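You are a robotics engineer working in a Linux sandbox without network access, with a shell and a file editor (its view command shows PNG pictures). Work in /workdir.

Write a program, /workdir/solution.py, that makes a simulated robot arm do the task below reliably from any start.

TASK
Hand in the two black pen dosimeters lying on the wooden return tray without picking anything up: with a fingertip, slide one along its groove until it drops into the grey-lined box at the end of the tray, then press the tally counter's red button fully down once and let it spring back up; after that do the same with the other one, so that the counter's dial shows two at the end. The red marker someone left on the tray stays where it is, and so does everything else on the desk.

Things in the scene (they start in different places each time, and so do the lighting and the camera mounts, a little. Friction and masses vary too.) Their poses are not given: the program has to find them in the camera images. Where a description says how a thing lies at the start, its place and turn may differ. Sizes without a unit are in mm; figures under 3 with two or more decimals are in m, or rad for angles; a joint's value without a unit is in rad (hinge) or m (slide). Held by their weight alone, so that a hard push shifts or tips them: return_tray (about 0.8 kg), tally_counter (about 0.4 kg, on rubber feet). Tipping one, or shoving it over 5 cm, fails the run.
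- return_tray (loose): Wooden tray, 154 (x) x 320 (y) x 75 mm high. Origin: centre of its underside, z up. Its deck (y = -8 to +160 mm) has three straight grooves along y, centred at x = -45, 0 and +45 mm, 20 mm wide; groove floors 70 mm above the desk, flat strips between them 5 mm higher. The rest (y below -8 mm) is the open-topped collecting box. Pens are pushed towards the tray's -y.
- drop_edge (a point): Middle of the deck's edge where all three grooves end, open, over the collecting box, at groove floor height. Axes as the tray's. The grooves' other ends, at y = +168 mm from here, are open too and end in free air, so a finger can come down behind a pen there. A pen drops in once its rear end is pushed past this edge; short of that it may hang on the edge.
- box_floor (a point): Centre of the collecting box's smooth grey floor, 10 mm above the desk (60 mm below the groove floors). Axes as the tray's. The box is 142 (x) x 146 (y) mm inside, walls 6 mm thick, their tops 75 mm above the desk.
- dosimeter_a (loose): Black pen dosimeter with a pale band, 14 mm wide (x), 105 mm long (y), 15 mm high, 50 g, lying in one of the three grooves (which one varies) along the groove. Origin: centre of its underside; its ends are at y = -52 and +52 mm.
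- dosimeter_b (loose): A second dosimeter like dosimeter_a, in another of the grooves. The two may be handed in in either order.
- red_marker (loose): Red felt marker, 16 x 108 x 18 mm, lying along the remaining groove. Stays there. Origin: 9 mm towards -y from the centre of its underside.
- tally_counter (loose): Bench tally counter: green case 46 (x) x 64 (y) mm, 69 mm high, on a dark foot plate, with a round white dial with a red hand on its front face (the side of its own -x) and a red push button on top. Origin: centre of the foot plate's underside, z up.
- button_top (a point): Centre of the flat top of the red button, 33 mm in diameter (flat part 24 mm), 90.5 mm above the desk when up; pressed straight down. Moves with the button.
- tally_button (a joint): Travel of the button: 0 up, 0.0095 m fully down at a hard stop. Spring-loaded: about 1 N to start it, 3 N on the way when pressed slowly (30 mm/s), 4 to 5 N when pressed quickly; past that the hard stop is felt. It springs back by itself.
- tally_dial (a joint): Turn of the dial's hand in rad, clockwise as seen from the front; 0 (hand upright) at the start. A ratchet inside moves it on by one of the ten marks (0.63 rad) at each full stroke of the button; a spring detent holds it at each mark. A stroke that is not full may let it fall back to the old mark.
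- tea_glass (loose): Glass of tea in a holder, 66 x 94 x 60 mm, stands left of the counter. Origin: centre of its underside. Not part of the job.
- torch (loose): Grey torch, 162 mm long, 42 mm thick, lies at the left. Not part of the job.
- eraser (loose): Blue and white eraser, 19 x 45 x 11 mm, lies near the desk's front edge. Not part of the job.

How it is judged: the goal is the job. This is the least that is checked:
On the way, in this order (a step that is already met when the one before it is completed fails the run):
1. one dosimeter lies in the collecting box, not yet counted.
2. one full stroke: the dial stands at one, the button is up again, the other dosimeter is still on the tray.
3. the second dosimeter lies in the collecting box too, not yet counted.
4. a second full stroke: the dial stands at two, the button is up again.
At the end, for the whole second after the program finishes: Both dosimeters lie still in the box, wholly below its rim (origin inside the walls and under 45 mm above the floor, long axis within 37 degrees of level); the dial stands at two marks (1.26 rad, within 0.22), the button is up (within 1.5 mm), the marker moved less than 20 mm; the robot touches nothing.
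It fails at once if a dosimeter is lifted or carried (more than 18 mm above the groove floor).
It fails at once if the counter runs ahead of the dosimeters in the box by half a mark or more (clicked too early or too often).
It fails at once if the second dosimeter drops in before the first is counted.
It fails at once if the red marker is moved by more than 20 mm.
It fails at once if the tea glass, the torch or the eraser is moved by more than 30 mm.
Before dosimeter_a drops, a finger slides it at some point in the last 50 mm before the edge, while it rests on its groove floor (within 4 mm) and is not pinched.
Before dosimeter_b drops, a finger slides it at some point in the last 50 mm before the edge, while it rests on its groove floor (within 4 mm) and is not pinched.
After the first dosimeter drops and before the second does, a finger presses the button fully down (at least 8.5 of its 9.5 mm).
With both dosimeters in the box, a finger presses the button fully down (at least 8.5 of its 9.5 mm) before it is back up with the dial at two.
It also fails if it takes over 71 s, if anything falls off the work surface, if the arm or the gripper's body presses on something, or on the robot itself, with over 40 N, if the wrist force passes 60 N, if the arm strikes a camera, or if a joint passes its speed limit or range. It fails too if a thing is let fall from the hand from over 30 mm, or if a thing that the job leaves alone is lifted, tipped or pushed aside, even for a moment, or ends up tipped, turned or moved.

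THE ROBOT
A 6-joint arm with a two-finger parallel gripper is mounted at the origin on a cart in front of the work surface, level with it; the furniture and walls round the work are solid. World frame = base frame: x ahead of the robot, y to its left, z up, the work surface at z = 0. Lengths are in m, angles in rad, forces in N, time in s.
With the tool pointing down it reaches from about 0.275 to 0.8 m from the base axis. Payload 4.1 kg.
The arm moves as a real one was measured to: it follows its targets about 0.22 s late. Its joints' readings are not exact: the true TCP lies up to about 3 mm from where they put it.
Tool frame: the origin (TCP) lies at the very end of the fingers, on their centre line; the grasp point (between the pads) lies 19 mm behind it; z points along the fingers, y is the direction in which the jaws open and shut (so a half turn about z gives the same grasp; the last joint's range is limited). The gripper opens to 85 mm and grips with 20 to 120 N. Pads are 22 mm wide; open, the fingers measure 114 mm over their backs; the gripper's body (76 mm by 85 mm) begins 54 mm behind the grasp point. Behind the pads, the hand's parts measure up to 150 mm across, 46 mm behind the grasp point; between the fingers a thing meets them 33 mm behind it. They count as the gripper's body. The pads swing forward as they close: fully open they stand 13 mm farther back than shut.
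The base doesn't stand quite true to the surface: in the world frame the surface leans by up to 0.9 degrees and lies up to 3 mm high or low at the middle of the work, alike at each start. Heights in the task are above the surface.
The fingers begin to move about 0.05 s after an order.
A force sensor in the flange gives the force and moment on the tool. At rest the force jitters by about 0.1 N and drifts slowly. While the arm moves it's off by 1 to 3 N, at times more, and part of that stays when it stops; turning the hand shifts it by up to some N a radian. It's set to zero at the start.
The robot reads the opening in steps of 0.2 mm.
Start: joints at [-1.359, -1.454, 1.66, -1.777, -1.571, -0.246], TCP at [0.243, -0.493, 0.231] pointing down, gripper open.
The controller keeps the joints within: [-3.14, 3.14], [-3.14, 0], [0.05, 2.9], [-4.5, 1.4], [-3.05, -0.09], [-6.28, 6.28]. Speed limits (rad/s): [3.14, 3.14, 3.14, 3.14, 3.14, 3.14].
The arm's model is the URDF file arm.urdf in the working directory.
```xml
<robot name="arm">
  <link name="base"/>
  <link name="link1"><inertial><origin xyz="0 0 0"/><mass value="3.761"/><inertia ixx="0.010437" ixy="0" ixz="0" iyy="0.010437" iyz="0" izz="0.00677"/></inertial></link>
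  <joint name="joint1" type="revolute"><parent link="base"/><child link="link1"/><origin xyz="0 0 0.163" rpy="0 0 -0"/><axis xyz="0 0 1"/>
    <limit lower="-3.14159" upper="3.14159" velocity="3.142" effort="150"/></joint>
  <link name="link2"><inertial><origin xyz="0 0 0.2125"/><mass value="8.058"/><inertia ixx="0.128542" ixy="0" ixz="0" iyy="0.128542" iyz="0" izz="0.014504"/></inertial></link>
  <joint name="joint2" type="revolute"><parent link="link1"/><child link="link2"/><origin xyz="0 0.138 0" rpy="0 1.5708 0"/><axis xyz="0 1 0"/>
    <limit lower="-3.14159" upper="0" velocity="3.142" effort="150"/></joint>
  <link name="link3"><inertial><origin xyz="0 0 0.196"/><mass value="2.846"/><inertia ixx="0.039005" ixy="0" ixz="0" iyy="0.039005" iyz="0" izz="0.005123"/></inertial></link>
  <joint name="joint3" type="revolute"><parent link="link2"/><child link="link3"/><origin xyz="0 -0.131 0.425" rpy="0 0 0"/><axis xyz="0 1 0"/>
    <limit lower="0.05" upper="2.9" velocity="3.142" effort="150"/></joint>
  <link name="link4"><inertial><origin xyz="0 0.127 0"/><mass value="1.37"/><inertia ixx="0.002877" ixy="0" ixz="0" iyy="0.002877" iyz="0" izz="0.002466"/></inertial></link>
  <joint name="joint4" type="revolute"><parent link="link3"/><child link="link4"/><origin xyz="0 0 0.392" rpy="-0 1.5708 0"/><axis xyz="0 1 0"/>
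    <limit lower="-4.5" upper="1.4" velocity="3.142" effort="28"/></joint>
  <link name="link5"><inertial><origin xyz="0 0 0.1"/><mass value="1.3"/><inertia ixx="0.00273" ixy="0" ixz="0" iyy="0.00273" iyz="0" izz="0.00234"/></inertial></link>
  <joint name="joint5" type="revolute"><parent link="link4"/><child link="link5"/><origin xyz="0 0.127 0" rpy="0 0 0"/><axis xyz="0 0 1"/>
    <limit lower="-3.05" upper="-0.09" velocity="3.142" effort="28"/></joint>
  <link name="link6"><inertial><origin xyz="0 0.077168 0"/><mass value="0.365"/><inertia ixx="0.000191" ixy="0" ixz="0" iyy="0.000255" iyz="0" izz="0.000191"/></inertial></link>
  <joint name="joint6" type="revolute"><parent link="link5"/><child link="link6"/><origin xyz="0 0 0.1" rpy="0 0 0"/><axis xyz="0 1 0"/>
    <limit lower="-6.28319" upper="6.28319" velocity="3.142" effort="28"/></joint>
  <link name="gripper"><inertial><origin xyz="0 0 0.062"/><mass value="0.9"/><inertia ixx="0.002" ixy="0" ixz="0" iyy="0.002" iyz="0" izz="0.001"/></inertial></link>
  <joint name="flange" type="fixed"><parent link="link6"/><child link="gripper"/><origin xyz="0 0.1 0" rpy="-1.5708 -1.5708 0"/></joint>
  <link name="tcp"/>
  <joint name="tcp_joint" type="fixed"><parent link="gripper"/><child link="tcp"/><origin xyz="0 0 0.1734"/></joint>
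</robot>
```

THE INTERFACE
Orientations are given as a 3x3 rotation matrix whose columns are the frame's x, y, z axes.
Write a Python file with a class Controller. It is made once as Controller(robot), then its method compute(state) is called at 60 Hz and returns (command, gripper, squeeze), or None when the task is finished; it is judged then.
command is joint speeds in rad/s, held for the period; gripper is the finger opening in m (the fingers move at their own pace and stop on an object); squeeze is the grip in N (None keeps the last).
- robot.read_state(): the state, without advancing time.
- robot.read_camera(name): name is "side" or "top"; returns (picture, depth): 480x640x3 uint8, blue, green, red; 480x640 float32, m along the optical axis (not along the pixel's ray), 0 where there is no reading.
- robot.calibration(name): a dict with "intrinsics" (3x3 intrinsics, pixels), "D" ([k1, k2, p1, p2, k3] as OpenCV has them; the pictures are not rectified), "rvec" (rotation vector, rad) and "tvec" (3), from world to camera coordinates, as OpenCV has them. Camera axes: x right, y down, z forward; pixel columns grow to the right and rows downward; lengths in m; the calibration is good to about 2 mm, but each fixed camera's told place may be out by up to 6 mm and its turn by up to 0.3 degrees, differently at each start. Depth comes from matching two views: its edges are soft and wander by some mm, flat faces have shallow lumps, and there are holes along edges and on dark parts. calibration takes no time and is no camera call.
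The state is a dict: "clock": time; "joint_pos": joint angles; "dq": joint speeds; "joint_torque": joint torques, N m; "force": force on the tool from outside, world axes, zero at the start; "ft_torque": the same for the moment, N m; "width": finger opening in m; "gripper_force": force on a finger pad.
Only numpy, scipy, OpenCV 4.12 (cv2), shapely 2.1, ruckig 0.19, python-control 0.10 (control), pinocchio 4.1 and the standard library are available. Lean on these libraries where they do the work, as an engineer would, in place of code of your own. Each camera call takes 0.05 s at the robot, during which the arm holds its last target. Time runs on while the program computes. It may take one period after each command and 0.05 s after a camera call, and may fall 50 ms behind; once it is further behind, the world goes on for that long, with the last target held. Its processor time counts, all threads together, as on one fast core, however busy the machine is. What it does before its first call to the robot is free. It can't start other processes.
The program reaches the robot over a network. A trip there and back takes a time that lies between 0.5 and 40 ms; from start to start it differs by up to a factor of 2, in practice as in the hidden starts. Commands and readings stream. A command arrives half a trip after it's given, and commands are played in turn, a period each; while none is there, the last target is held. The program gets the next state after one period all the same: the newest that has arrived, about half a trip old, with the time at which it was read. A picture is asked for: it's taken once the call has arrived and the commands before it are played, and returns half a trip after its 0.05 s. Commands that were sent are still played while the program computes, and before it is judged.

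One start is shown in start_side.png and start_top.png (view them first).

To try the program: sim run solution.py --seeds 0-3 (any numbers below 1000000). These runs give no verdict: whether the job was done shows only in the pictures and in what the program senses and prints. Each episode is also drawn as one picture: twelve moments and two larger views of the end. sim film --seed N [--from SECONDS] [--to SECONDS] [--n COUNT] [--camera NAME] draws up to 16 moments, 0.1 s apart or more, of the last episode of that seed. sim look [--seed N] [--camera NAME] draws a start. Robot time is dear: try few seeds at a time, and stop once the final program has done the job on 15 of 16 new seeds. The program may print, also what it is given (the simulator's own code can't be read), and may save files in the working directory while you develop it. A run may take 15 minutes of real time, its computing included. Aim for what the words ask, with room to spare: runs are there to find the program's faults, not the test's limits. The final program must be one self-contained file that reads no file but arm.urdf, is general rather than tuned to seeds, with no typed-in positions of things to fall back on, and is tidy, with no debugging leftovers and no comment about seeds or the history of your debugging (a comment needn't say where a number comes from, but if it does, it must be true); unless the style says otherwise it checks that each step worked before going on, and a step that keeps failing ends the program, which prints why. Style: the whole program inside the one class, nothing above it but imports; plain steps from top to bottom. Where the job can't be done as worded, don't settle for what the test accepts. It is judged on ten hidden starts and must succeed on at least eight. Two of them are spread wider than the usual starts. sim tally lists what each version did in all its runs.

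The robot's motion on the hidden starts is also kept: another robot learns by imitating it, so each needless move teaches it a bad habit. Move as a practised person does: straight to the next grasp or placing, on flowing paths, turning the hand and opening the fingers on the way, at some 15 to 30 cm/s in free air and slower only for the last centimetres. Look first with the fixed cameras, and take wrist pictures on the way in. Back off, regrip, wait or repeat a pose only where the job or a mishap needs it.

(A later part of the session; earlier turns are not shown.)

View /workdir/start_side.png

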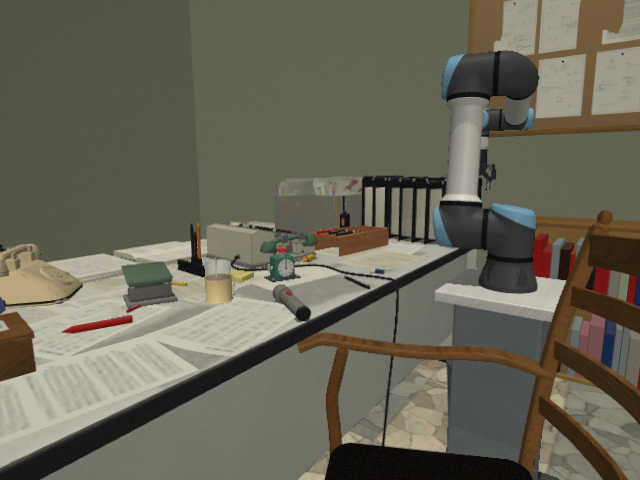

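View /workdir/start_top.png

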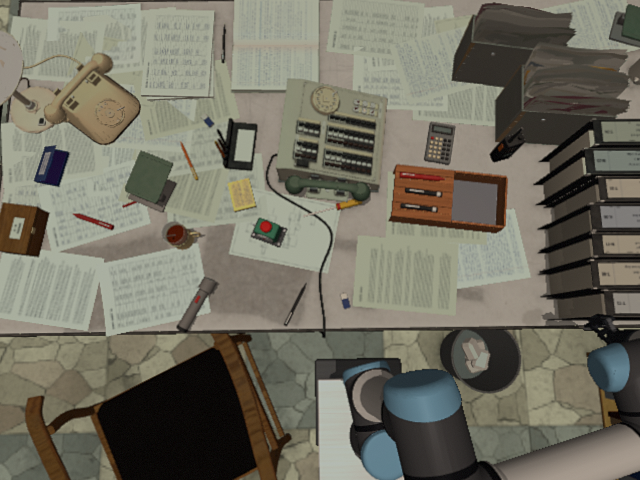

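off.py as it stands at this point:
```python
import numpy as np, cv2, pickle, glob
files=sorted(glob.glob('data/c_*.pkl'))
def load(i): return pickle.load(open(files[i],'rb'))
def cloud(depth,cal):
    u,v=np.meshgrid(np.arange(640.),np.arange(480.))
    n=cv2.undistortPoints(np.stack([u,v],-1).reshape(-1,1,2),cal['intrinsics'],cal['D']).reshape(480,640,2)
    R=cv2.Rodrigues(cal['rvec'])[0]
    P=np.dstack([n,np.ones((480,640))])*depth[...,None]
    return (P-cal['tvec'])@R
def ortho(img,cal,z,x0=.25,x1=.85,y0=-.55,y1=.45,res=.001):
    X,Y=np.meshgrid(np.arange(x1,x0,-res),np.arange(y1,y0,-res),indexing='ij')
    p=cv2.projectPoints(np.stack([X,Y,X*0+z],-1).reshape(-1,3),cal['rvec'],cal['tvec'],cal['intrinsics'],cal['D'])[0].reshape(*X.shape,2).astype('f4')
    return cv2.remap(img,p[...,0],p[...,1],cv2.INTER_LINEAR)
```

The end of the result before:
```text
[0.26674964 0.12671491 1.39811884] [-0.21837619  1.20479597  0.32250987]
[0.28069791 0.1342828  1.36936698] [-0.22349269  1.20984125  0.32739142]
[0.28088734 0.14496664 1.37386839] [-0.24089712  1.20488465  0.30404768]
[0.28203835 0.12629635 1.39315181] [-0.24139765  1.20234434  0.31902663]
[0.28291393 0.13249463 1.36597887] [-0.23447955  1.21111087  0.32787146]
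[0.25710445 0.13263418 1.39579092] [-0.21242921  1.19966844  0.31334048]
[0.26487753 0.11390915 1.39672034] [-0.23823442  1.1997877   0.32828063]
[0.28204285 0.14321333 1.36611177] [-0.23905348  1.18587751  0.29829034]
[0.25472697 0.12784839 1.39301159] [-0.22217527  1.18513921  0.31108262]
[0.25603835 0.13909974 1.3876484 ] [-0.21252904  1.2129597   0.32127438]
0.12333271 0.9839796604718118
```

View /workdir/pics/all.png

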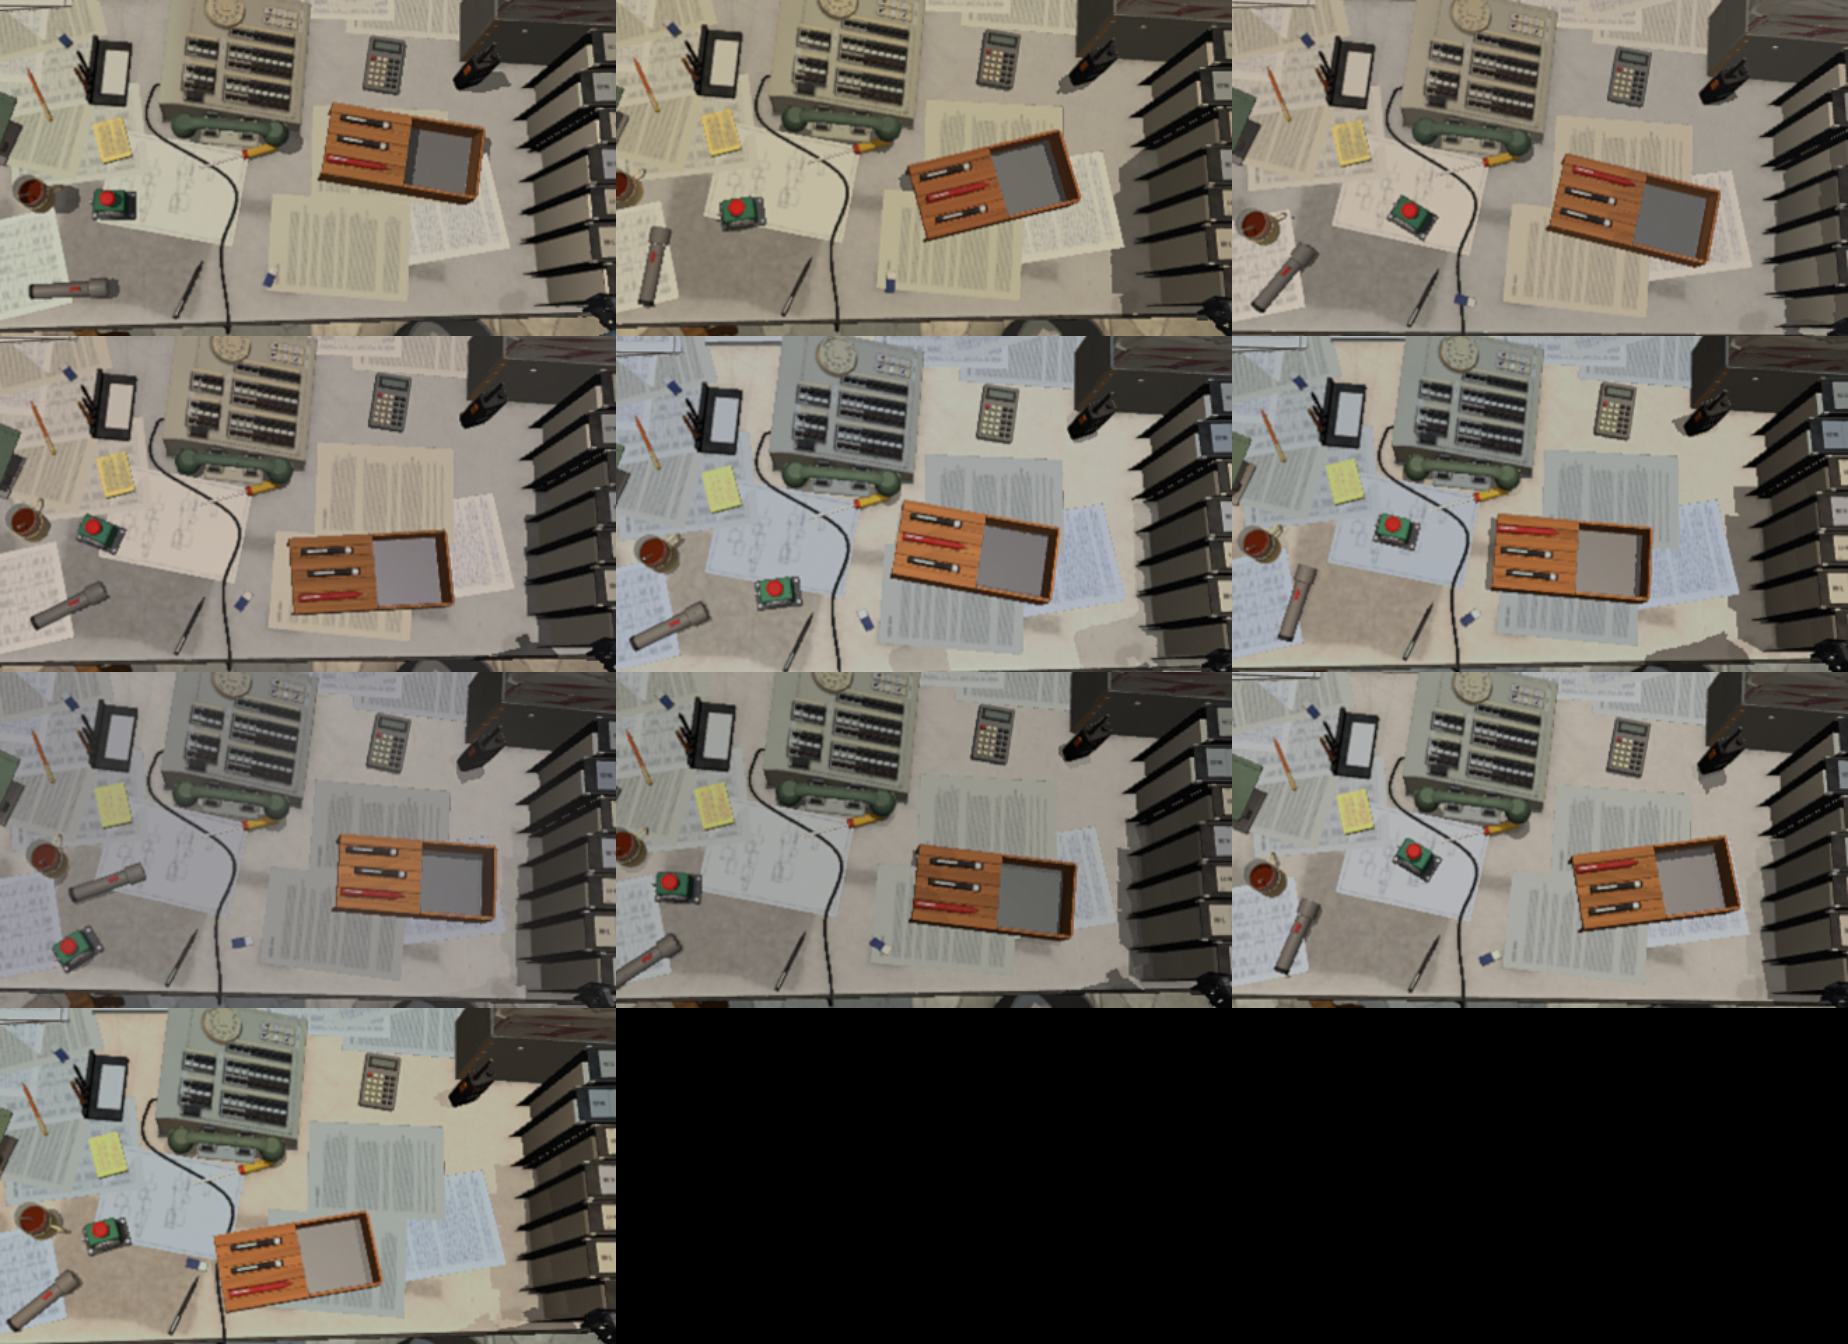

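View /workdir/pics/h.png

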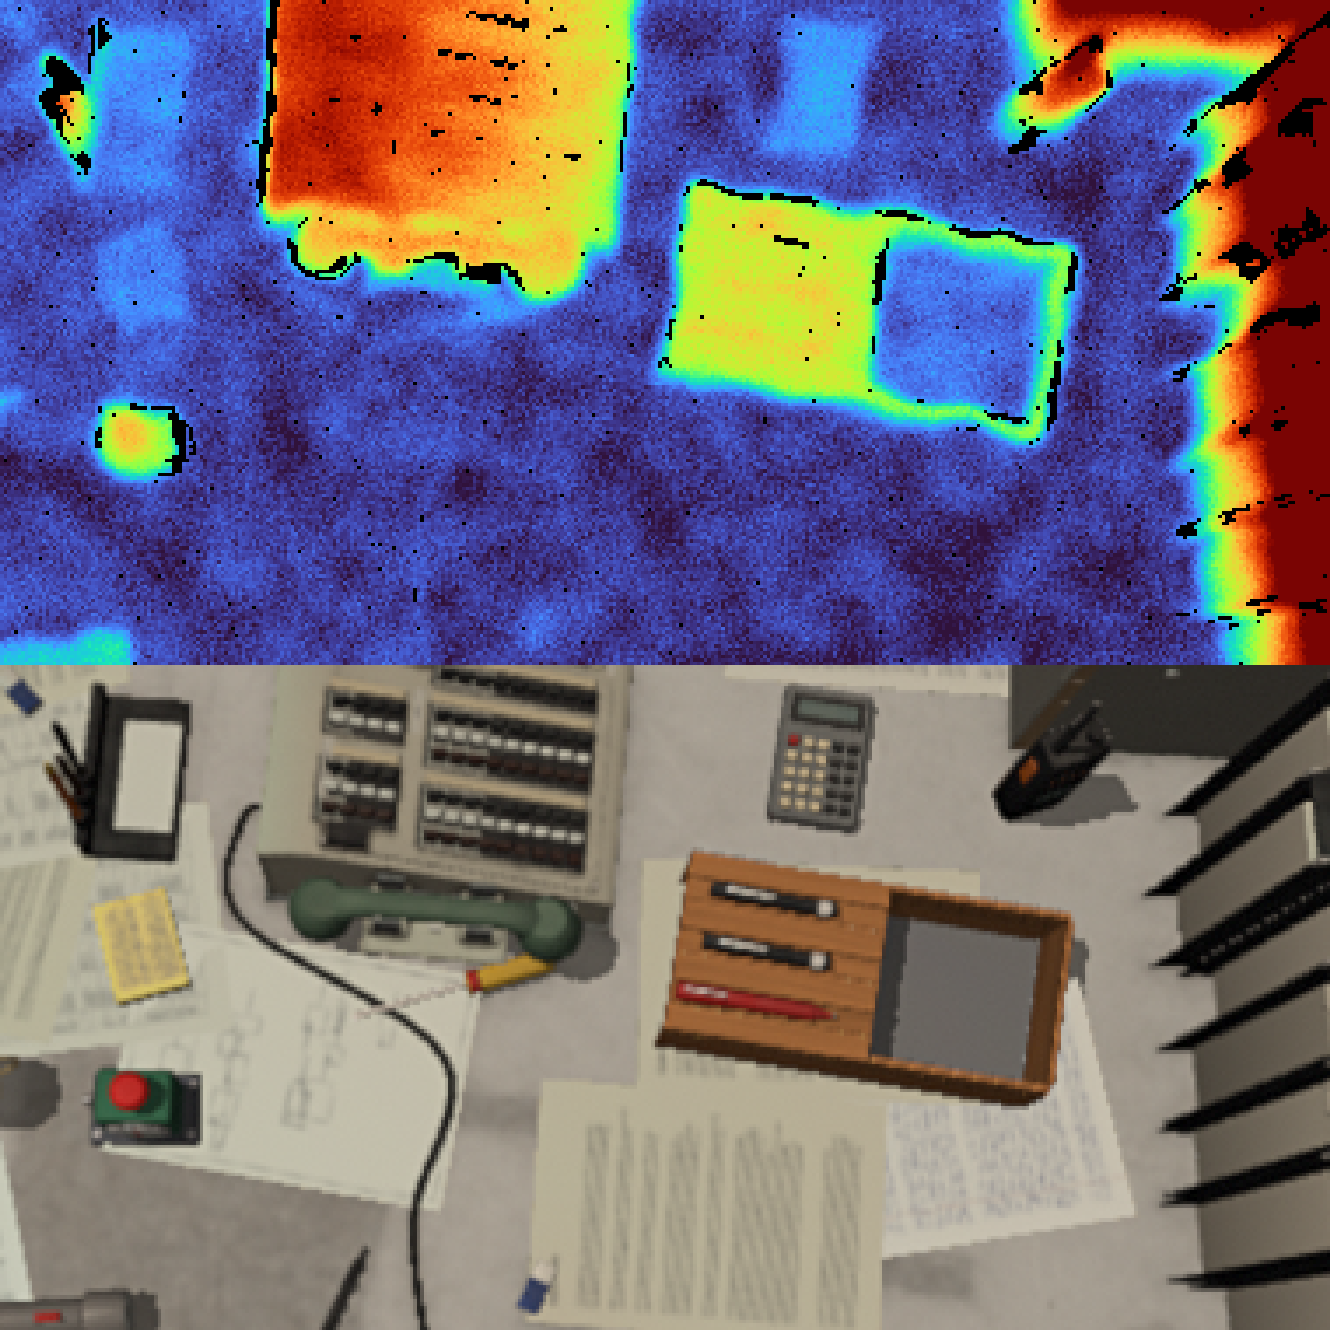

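```bash
cd /workdir; cat > e1.py <<'E'
from off import *
np.set_printoptions(precision=1,suppress=True,linewidth=150)
ref=None
for i in range(10):
    d=load(i); out=[]
    for n in ('top','side'):
        D=np.median([x[1] for x in d[n]],0)
        P=cloud(D,d[n+'_cal'])
        m=(D>0)&(P[...,0]>.3)&(P[...,0]<.8)&(abs(P[...,1])<.55)&(abs(P[...,2])<.025)
        p=P[m];A=np.c_[p[:,0]-.5,p[:,1],np.ones(len(p))];k=np.ones(len(p),bool)
        for t in (.012,.008,.006,.005,.005):
            c=np.linalg.lstsq(A[k],p[k,2],rcond=None)[0];k=abs(A@c-p[:,2])<t
        out+=[c*1000]
    o=cv2.cvtColor(ortho(d['top'][0][0],d['top_cal'],.01,.68,.86,-.32,-.12),6).astype('f4')
    if ref is None: ref=o[30:-30,30:-30]
    r=cv2.matchTemplate(o,ref,cv2.TM_CCOEFF_NORMED);_,mx,_,l=cv2.minMaxLoc(r)
    print(i,out,np.array(l)-30,round(mx,2))
ims=[ortho(load(i)['top'][0][0],load(i)['top_cal'],.08,.28,.72,-.42,.08) for i in range(10)]
cv2.imwrite('pics/o.png',np.vstack([np.hstack((ims+ims)[k*4:k*4+4]) for k in range(3)]))
ims=[cv2.resize(load(i)['side'][0][0][200:310,220:420],None,fx=3,fy=3,interpolation=cv2.INTER_CUBIC) for i in range(10)]
cv2.imwrite('pics/s.png',np.vstack([np.hstack((ims+ims)[k*3:k*3+3]) for k in range(4)]))
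E
python3 e1.py
```

View /workdir/pics/o.png

View /workdir/pics/s.png

```text
0 [array([11.1,  2.7, -3.2]), array([15.8,  4.8, -2.6])] [0 0] 1.0
1 [array([ 9.4,  5.1, -7.3]), array([14.6, -0.6,  1.7])] [-9 12] 0.53
2 [array([8.4, 1.9, 0.2]), array([ 7. ,  4.2, -8.2])] [1 3] 0.53
3 [array([ 7.2, -1.8,  2.6]), array([12.8, -5.2,  6.6])] [5 4] 0.52
4 [array([ 7.4,  3. , -7.7]), array([11.2,  0.9, -5.3])] [-2 15] 0.73
5 [array([8.9, 1.4, 0. ]), array([12.3, -1.1,  1.7])] [-1  9] 0.72
6 [array([11. , -0.9,  3.7]), array([14.9,  1.2,  4.6])] [1 3] 0.72
7 [array([13.2,  2.1,  7.8]), array([15.5, -0. ,  3. ])] [-2  2] 0.64
8 [array([10.4,  1.2, -1.5]), array([ 12.7,   5.3, -12.2])] [-2  0] 0.64
9 [array([ 7.3,  1.9, -4.4]), array([12.2, -1.7,  5.1])] [2 7] 0.71
```

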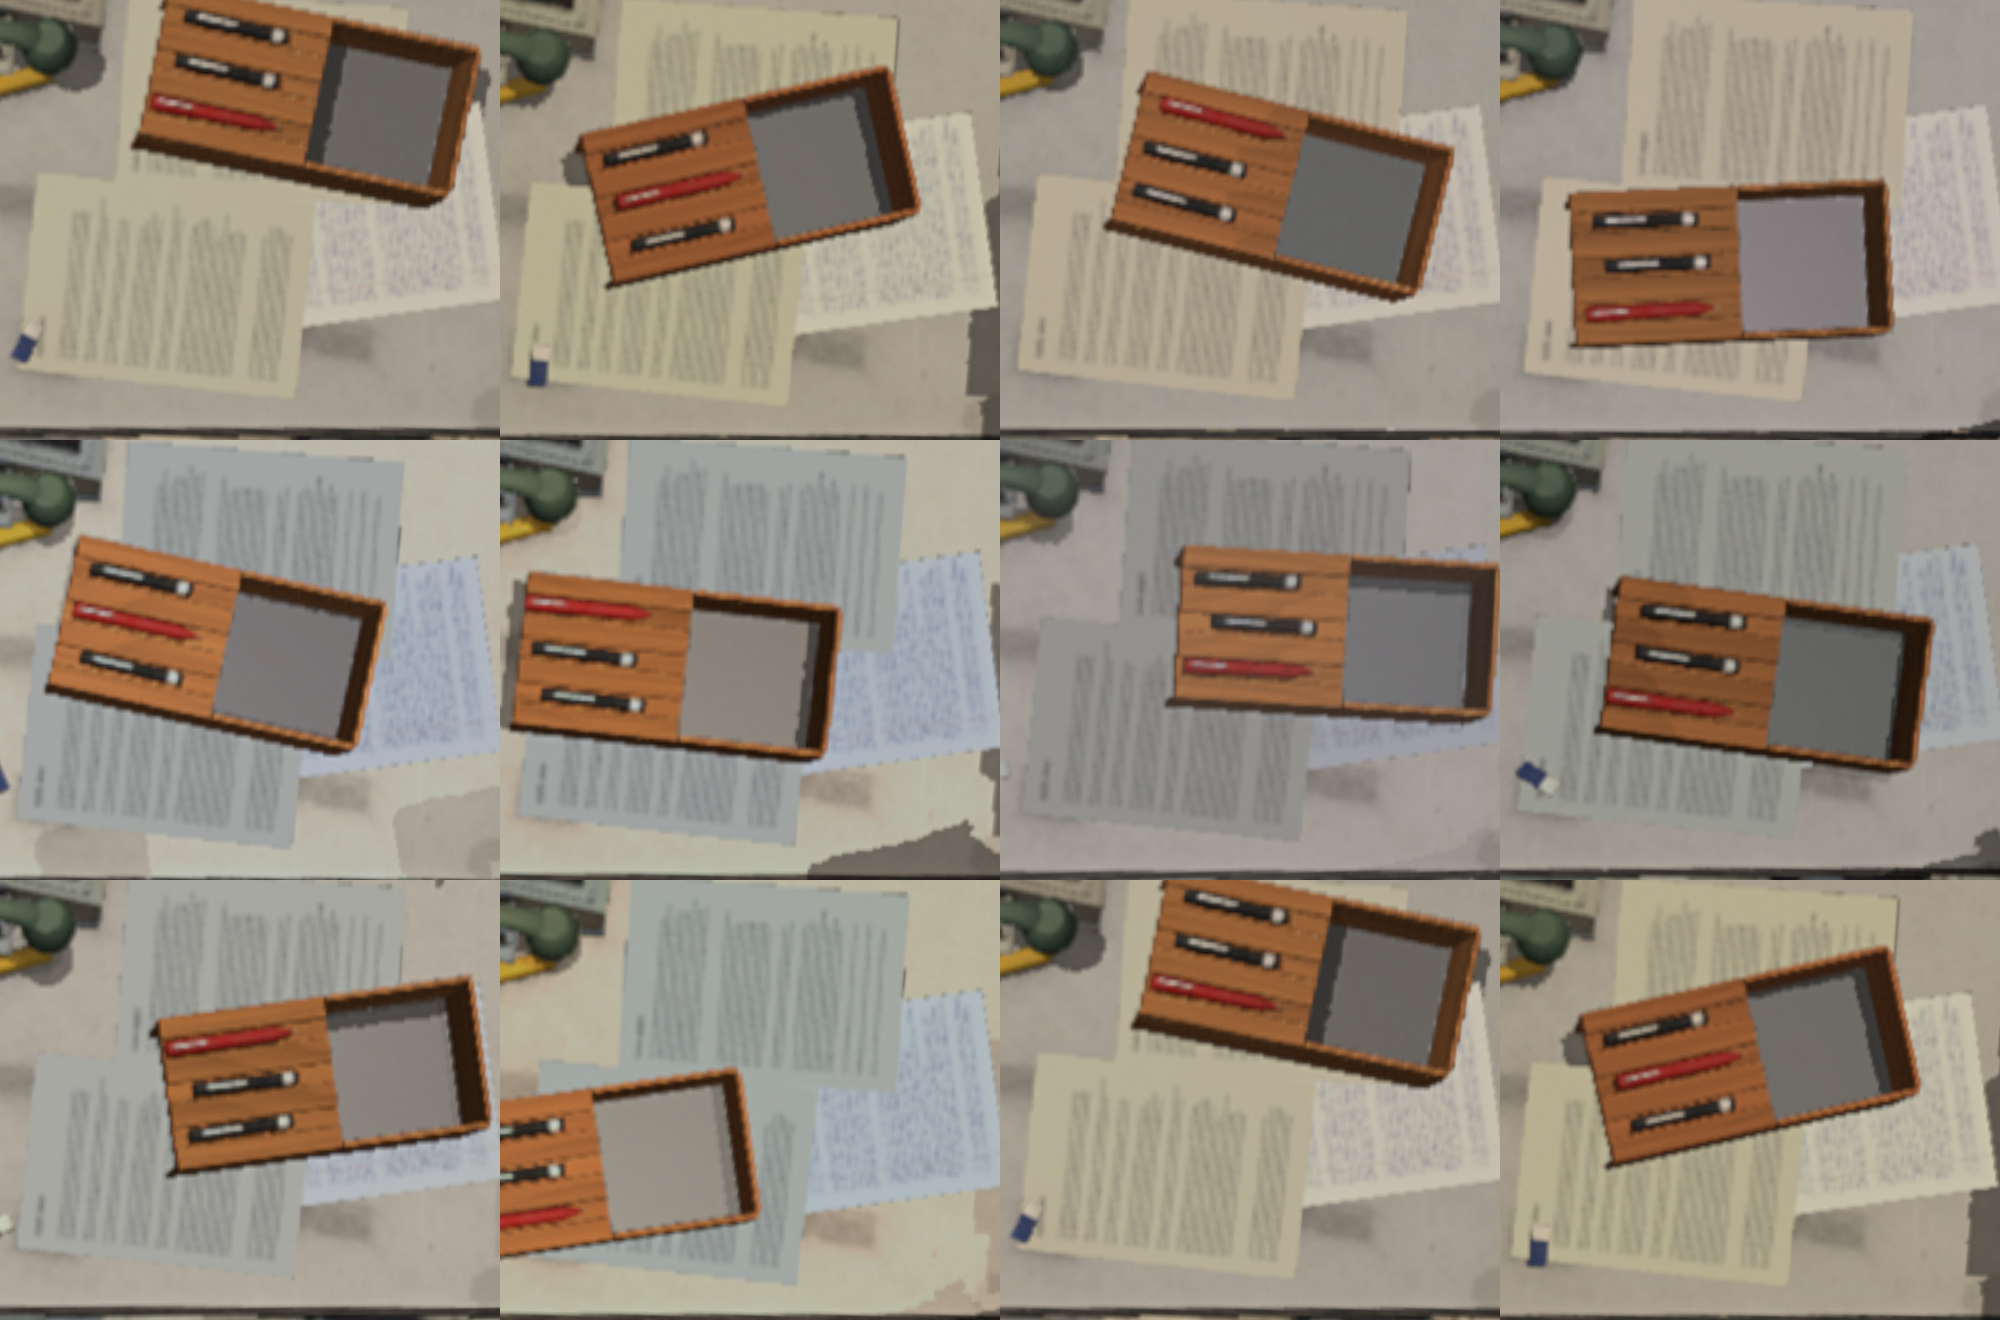

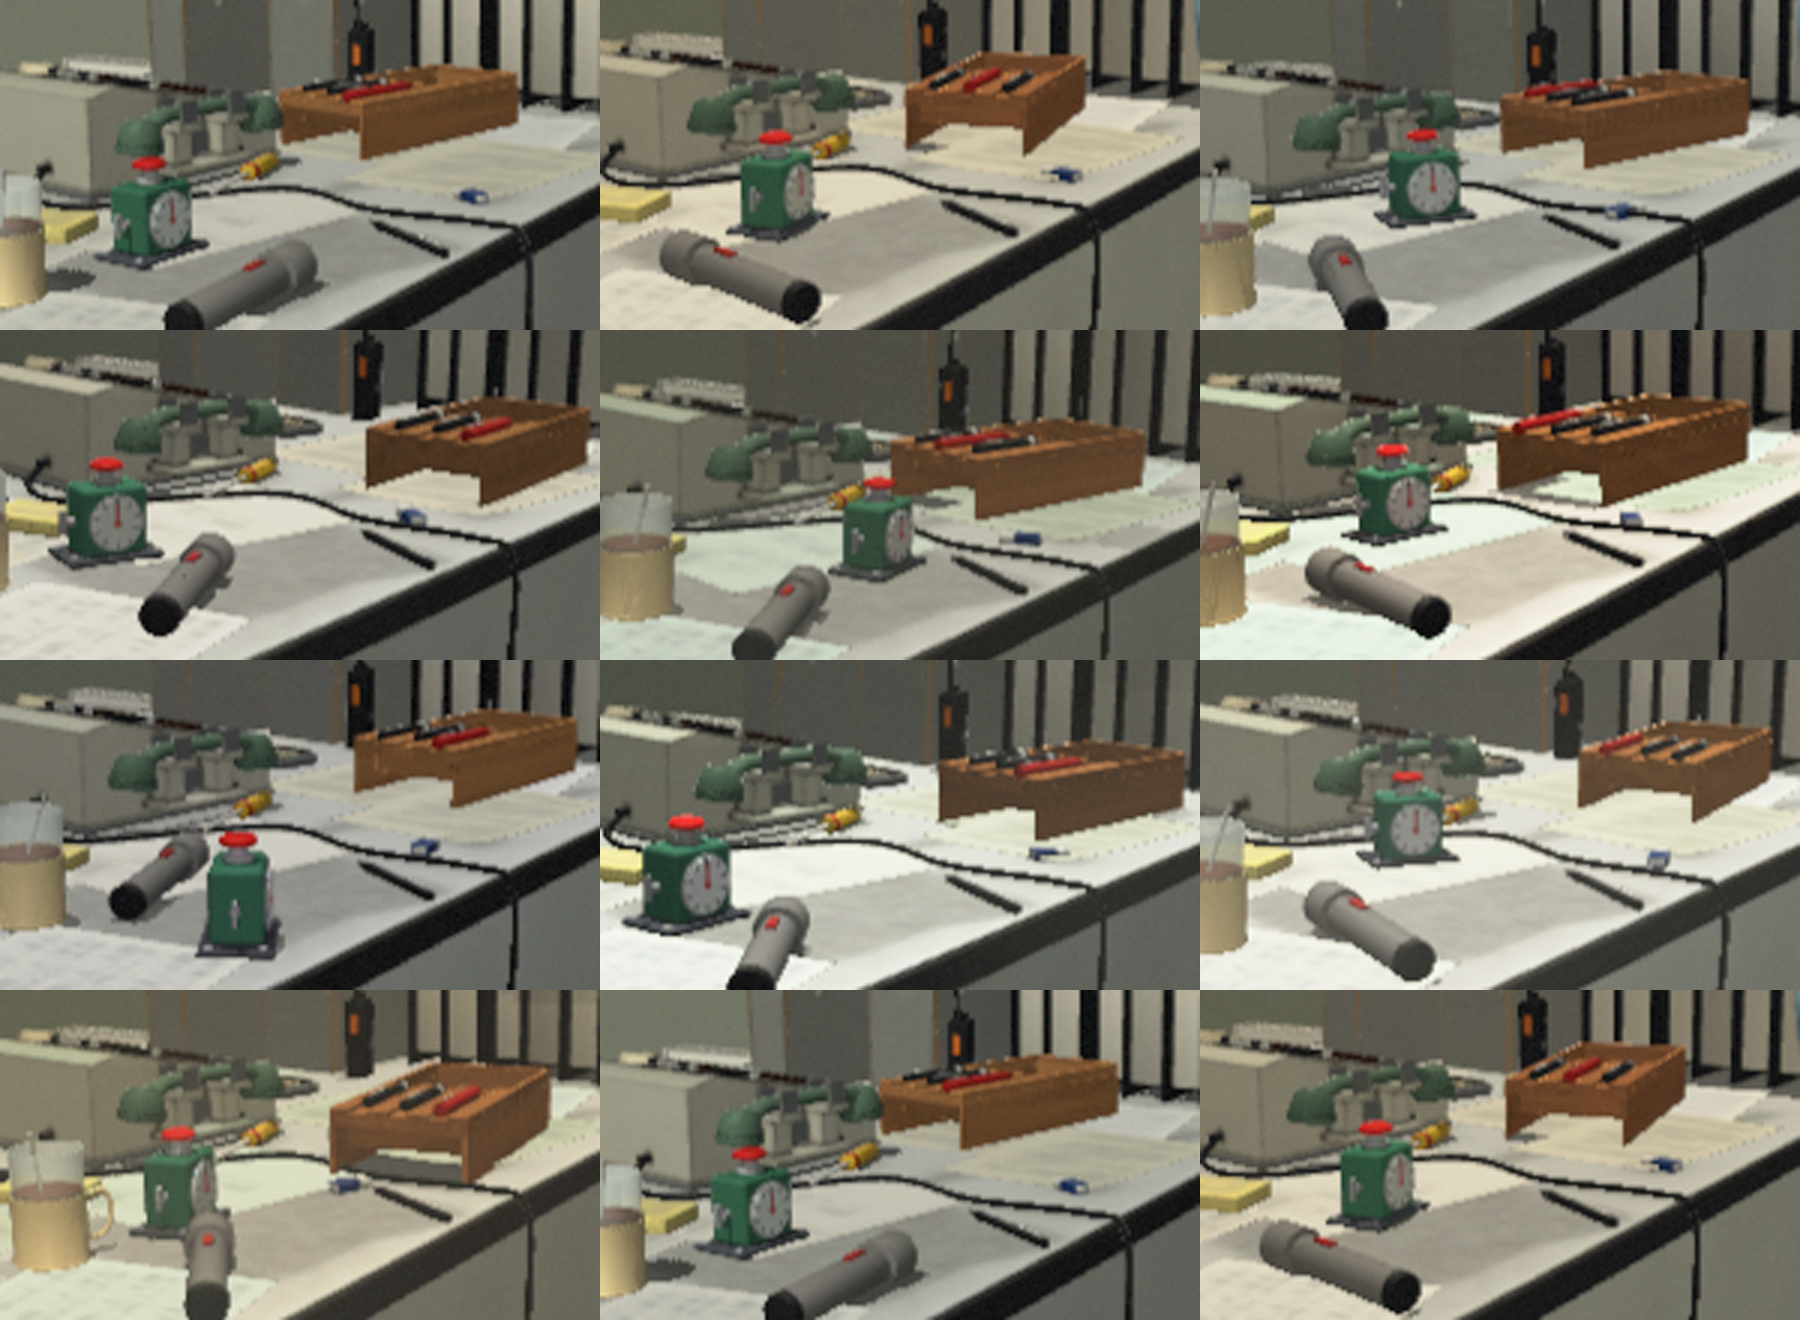

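```bash
cd /workdir; cat > solution.py <<'E'
import cv2
import numpy as np
import pinocchio as pin
import ruckig
from scipy.interpolate import BPoly


class Controller:
    """Slides two dosimeters into the tray's box with shut fingers, and counts each one."""

    DT = 1 / 60
    UP = np.array([0.0, 0.0, 1.0])

    # The tray in its own frame, and the counter; heights are above the desk.
    TRAY_HALF = (0.077, 0.160)
    WALL = 0.006
    GROOVES = (-0.045, 0.0, 0.045)
    EDGE_Y = -0.008
    DECK_Z = 0.075
    BUTTON_Z = 0.0905
    STROKE = 0.0095

    # The tray is drawn from straight above on this grid, 1 mm a pixel.
    GRID_X = np.arange(-105, 106) / 1000
    GRID_Y = np.arange(-190, 191) / 1000

    def __init__(self, robot):
        self.model = pin.buildModelFromUrdf("arm.urdf")
        self.data = self.model.createData()
        self.tcp = self.model.getFrameId("tcp")
        self.robot = robot
        self.camera = robot.calibration("top")
        pixels = np.dstack(np.meshgrid(np.arange(640.0), np.arange(480.0))).reshape(-1, 1, 2)
        flat = cv2.undistortPoints(pixels, self.camera["intrinsics"], self.camera["D"])
        turn = cv2.Rodrigues(np.asarray(self.camera["rvec"]))[0]
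        self.rays = np.dstack([flat.reshape(480, 640, 2), np.ones((480, 640))]) @ turn
        self.eye = -turn.T @ np.ravel(self.camera["tvec"])

    def survey(self):
        picture, depth = self.robot.read_camera("top")
        points = self.eye + self.rays * depth[..., None]
        reach = np.hypot(points[..., 0], points[..., 1])
        in_reach = (depth > 0) & (points[..., 0] > 0.2) & (reach < 0.9)
        self.desk = self.fit_desk(points[in_reach])
        height = np.where(in_reach, points[..., 2] - self.desk_z(points), 0.0)
        self.find_button(picture, height)
        self.find_tray(picture, points, height)
        return picture

    def fit_desk(self, points):
        """The desk's plane as the camera sees it: slope along x, slope along y, offset."""
        points = points[np.abs(points[:, 2]) < 0.025][::5]
        terms = np.c_[points[:, :2], np.ones(len(points))]
        near = np.ones(len(points), bool)
        for band in (0.012, 0.008, 0.006, 0.005, 0.005):
            plane = np.linalg.lstsq(terms[near], points[near, 2], rcond=None)[0]
            near = np.abs(terms @ plane - points[:, 2]) < band
        return plane

    def desk_z(self, points):
        return points[..., :2] @ self.desk[:2] + self.desk[2]

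    def find_button(self, picture, height):
        """The button is the red disc with the most green round it."""
        blue, green, red = cv2.split(picture.astype(np.float32))
        is_red = (red > 1.9 * green) & (red > 1.9 * blue) & (red > 50) & (height > 0.04)
        is_green = (green > 1.35 * red) & (green > blue) & (green > 25)
        count, labels, stats, _ = cv2.connectedComponentsWithStats(is_red.astype(np.uint8))
        best, disc = 20, None
        for label in range(1, count):
            if 50 < stats[label, cv2.CC_STAT_AREA] < 220:
                blob = labels == label
                around = cv2.dilate(blob.astype(np.uint8), np.ones((11, 11), np.uint8)) > 0
                score = np.count_nonzero(around & is_green)
                if score > best:
                    best, disc = score, blob
        if disc is None:
            raise RuntimeError("the counter's red button is not in sight")
        ray = self.rays[disc].mean(axis=0)
        drop = self.desk_z(self.eye) + self.BUTTON_Z - 0.003 - self.eye[2]
        self.button = (self.eye + ray * drop / (ray[2] - ray[:2] @ self.desk[:2]))[:2]

    def woodiness(self, picture):
        blue, green, red = cv2.split(picture.astype(np.float32))
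        return np.clip(np.minimum(red - green, green - blue), 0, None)

    def find_tray(self, picture, points, height):
        """A rough pose from the raised wooden patch of the tray's size, then a fit to its top face."""
        hue, saturation, _ = cv2.split(cv2.cvtColor(picture, cv2.COLOR_BGR2HSV))
        wood = (hue < 20) & (saturation > 100) & (height > 0.05) & (height < 0.11)
        joined = cv2.morphologyEx(wood.astype(np.uint8), cv2.MORPH_CLOSE, np.ones((5, 5), np.uint8))
        count, labels, stats, _ = cv2.connectedComponentsWithStats(joined)
        if count < 2:
            raise RuntimeError("the tray is not in sight")
        patch = points[wood & (labels == 1 + np.argmax(stats[1:, cv2.CC_STAT_AREA]))][:, :2]
        corners = cv2.boxPoints(cv2.minAreaRect(patch.astype(np.float32))).astype(float)
        centre = corners.mean(axis=0)
        along = max(corners[1] - corners[0], corners[2] - corners[1], key=np.linalg.norm)
        along *= np.sign(along @ (patch.mean(axis=0) - centre))
        self.tray_xy, self.tray_yaw = centre, np.arctan2(-along[0], along[1])
        self.fit_tray(picture)

    def fit_tray(self, picture):
        x, y = np.meshgrid(self.GRID_X, self.GRID_Y)
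        half_x, half_y = self.TRAY_HALF
        outline = (np.abs(x) <= half_x) & (np.abs(y) <= half_y)
        box = (np.abs(x) < half_x - self.WALL) & (y > self.WALL - half_y) & (y < self.EDGE_Y)
        top_face = (outline & ~box).astype(np.float32)
        seen = self.woodiness(self.tray_view(picture, self.DECK_Z))
        seen = cv2.morphologyEx(seen, cv2.MORPH_CLOSE, np.ones((27, 27), np.uint8))
        warp = np.eye(2, 3, dtype=np.float32)
        stop = (cv2.TERM_CRITERIA_COUNT | cv2.TERM_CRITERIA_EPS, 25, 1e-4)
        for blur in (21, 7):
            match, warp = cv2.findTransformECC(top_face, seen, warp, cv2.MOTION_EUCLIDEAN, stop, None, blur)
        self.match = match
        if match < 0.7:
            raise RuntimeError("the wooden patch in sight is not shaped like the tray")
        origin = np.array([len(self.GRID_X) // 2, len(self.GRID_Y) // 2])
        self.tray_xy = self.on_tray(*(warp @ [*origin, 1] - origin) / 1000)
        self.tray_yaw += np.arctan2(warp[1, 0], warp[0, 0])

    def on_tray(self, x, y):
        """World x and y of places given in the tray's frame."""
        c, s = np.cos(self.tray_yaw), np.sin(self.tray_yaw)
        return self.tray_xy + np.stack([c * x - s * y, s * x + c * y], axis=-1)

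    def tray_view(self, picture, height):
        """The picture redrawn on the tray's grid, true to scale at the given height."""
        corners = np.array([[0, 0], [1, 0], [1, 1], [0, 1]]) * [len(self.GRID_X) - 1, len(self.GRID_Y) - 1]
        xy = self.on_tray(self.GRID_X[corners[:, 0]], self.GRID_Y[corners[:, 1]])
        camera = self.camera
        pixels, _ = cv2.projectPoints(np.c_[xy, self.desk_z(xy) + height], camera["rvec"], camera["tvec"],
                                      camera["intrinsics"], camera["D"])
        warp = cv2.getPerspectiveTransform(pixels.astype(np.float32), corners.astype(np.float32))
        return cv2.warpPerspective(picture, warp, (len(self.GRID_X), len(self.GRID_Y)))

    def find_pens(self, picture):
        """The tray y of the rear end of each dosimeter on the deck, by its groove's x."""
        view = self.tray_view(picture, self.DECK_Z + 0.003).astype(np.float32)
        rows = (self.GRID_Y > self.EDGE_Y + 0.005) & (self.GRID_Y < self.TRAY_HALF[1] - 0.005)
        deck = view[rows]
        warmth = (deck[..., 2] - deck[..., 0]) / (deck[..., 2] + deck[..., 0] + 20)
        bare = np.median(warmth[:, np.abs(self.GRID_X) < self.TRAY_HALF[0]])
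        pens = {}
        for groove in self.GROOVES:
            band = np.abs(self.GRID_X - groove) < 0.004
            grey = warmth[:, band].mean(axis=1) < 0.5 * bare
            self.dbg = getattr(self, 'dbg', []) + [(int(grey.sum()), round(float(bare), 2))]
            if grey.sum() > 60:
                pens[groove] = self.GRID_Y[rows][grey][-1]
        return pens
E
cat > t1.py <<'E'
from off import *
import time
from solution import Controller
class R:
    def __init__(s,d): s.d=d
    def calibration(s,n): return s.d[n+'_cal']
    def read_camera(s,n): return s.d[n][0]
ims=[]
for i in range(len(files)):
    c=Controller(R(load(i)));t=time.process_time();p=c.survey();t=time.process_time()-t
    pens=c.find_pens(p)
    print(i,c.button.round(3),c.tray_xy.round(3),round(np.degrees(c.tray_yaw),1),round(c.match,2),{k:float(v) for k,v in pens.items()},c.dbg,round(t,3))
    v=cv2.resize(c.tray_view(p,.075),None,fx=1.8,fy=1.8)
    f=lambda x,y:(int((x*1000+105.5)*1.8),int((y*1000+190.5)*1.8))
    cv2.rectangle(v,f(-.077,-.16),f(.077,.16),(0,255,0));cv2.line(v,f(-.077,-.008),f(.077,-.008),(0,255,0))
    for g,y in pens.items(): cv2.drawMarker(v,f(g,y),(255,255,0))
    ims.append(v)
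cv2.imwrite('pics/o.png',np.vstack([np.hstack(ims[k*5:k*5+5]) for k in range(2)]))
d=load(0);P=cloud(d['top'][0][1],d['top_cal']);P=P[d['top'][0][1]>0]
np.set_printoptions(linewidth=250)
ys=np.arange(.48,-.68,-.04);print('    ',(ys*100).round().astype(int))
for x in np.arange(.8,.2,-.04):
    print(round(x,2),np.array([max(0,int(P[(abs(P[:,0]-x)<.02)&(abs(P[:,1]-y)<.02),2].max(initial=0)*1000)) for y in ys]))
import pinocchio as pin
pin.framesForwardKinematics(c.model,c.data,d['state']['joint_pos']);print(c.data.oMf[c.tcp])
E
python3 t1.py
```

View /workdir/pics/o.png

```text
0 [0.546 0.378] [ 0.632 -0.232] -11.7 0.97 {0.0: 0.137, 0.045: 0.137} [(0, 0.43), (103, 0.43), (103, 0.43)] 0.053
1 [0.507 0.341] [ 0.549 -0.174] 12.8 0.98 {-0.045: 0.132, 0.045: 0.141} [(103, 0.45), (0, 0.45), (104, 0.45)] 0.056
2 [0.529 0.246] [ 0.538 -0.203] -14.0 0.94 {-0.045: 0.142, 0.0: 0.143} [(103, 0.41), (103, 0.41), (0, 0.41)] 0.04
3 [0.553 0.405] [ 0.458 -0.151] 2.3 0.94 {0.0: 0.125, 0.045: 0.135} [(8, 0.4), (103, 0.4), (103, 0.4)] 0.06
4 [0.455 0.262] [ 0.519 -0.14 ] -12.2 0.98 {-0.045: 0.131, 0.045: 0.14} [(102, 0.42), (0, 0.42), (102, 0.42)] 0.04
5 [0.568 0.266] [ 0.496 -0.097] -6.3 0.97 {-0.045: 0.13, 0.0: 0.144} [(102, 0.45), (103, 0.45), (0, 0.45)] 0.037
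6 [0.37  0.435] [ 0.529 -0.257] -3.4 0.98 {0.0: 0.126, 0.045: 0.145} [(0, 0.36), (103, 0.36), (104, 0.36)] 0.039
7 [0.51 0.45] [ 0.487 -0.186] -7.6 0.97 {0.0: 0.131, 0.045: 0.131} [(0, 0.43), (101, 0.43), (102, 0.43)] 0.04
8 [0.585 0.244] [ 0.528 -0.246] 7.9 0.97 {-0.045: 0.143, 0.0: 0.132} [(103, 0.44), (103, 0.44), (5, 0.44)] 0.036
9 [0.505 0.378] [ 0.437 -0.015] 8.1 0.97 {0.0: 0.134, 0.045: 0.128} [(2, 0.46), (102, 0.46), (102, 0.46)] 0.05
     [ 48  44  40  36  32  28  24  20  16  12   8   4   0  -4  -8 -12 -16 -20 -24 -28 -32 -36 -40 -44 -48 -52 -56 -60 -64 -68]
0.8 [  7 113  55  21   6  33 135 133 125 119 113 103  91  76   8   8  20  24  23   9   6 105 157 113   8 273 275 267 266 250]
0.76 [ 11  29  15  20   8  93 134 137 124 117 111  99  90  72  66  65  39  25  21  16   7   6   3   2   6 293 294 294 292 286]
0.72 [  7  12  20  19   9  93 129 132 125 105 100  95  84  63  77  84  86  78  73  68  58  30  22  10 280 294 294 295 295   0]
0.68 [  6  10  23  22   8   6  89 101 101 100  99  91  89  41  77  85  90  83  75  56  60  67  64  29 277 288 291 291 289   0]
0.64 [  5   8  16  18  11   4   9  12  10  17  23  80  69   6  80  85  86  86  78  15  15  14  65  19 285 288 289 291 288   0]
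0.6 [ 28   6  26  14   8  10   6   5   7   5   5   4   6  13  85  87  84  85  74  19  20  54  60   6  12 286 287 287 286   0]
0.56 [ 60  21  91  88   7   6   8   8   7   7   5   4   5   4  36  79  77  76  69  62  58  60  52   4 281 284 283 284 284   0]
0.52 [  1  13  92  89   4   5   2   4   6   6   8   7   6   1   5   5   5   5   5  50  60  65  35   7 277 285 284 285 279   0]
0.48 [  7   6   3   5   5   5   6   4   5   5   3   4   3   3   2   4   7   4   5   8   7   5   3   6 286 287 290 287 282   0]
0.44 [  9   6   5   5  10   7   7   7   7   6   2   2   5   6   5   4   6   5   6   4   0   7   3   4 285 287 284 286 275   0]
0.4 [ 17  30  34   5   5   4   4   8   8   2  10  14   8   4   4   3   7   4   5   1   0   4   2   2 275 275 274 274 267   0]
0.36 [ 33  39  44   5   3   5   8   5  10   2   7  15   3   5   3   5   8   2   5   3   5   3   4   4 266 283 283 282   0   0]
0.32 [  2   0   0   1   0   3   6   5   8   4   6   5   5   3   4   0   2   0   3   7   6   3   1 304 343 302 285 283 191 108]
0.28 [  2   0   0   0   0   0   0   2   1   0   3   0   0   0   1   0   0   0   0   0   0   0 525 527 467 383 326   6   0  39]
0.24 [  0   0   0   0   0   0   0   0   0   0   0   0   0   0   0   0   0   0   0   0 513 544 542 537 339 169  40   0   0   0]
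0.2 [  0   0   0   0   0   0   0   0   0   0 236 629 645 642 611 269  39   0   0   0   0 544 543   0   0   0  43   0   0   0]
  R =
    0.441976    -0.897027 -2.19117e-05
   -0.897027    -0.441976  1.04063e-05
-1.90192e-05  1.50561e-05           -1
  p =   0.24309 -0.493338    0.2313
```

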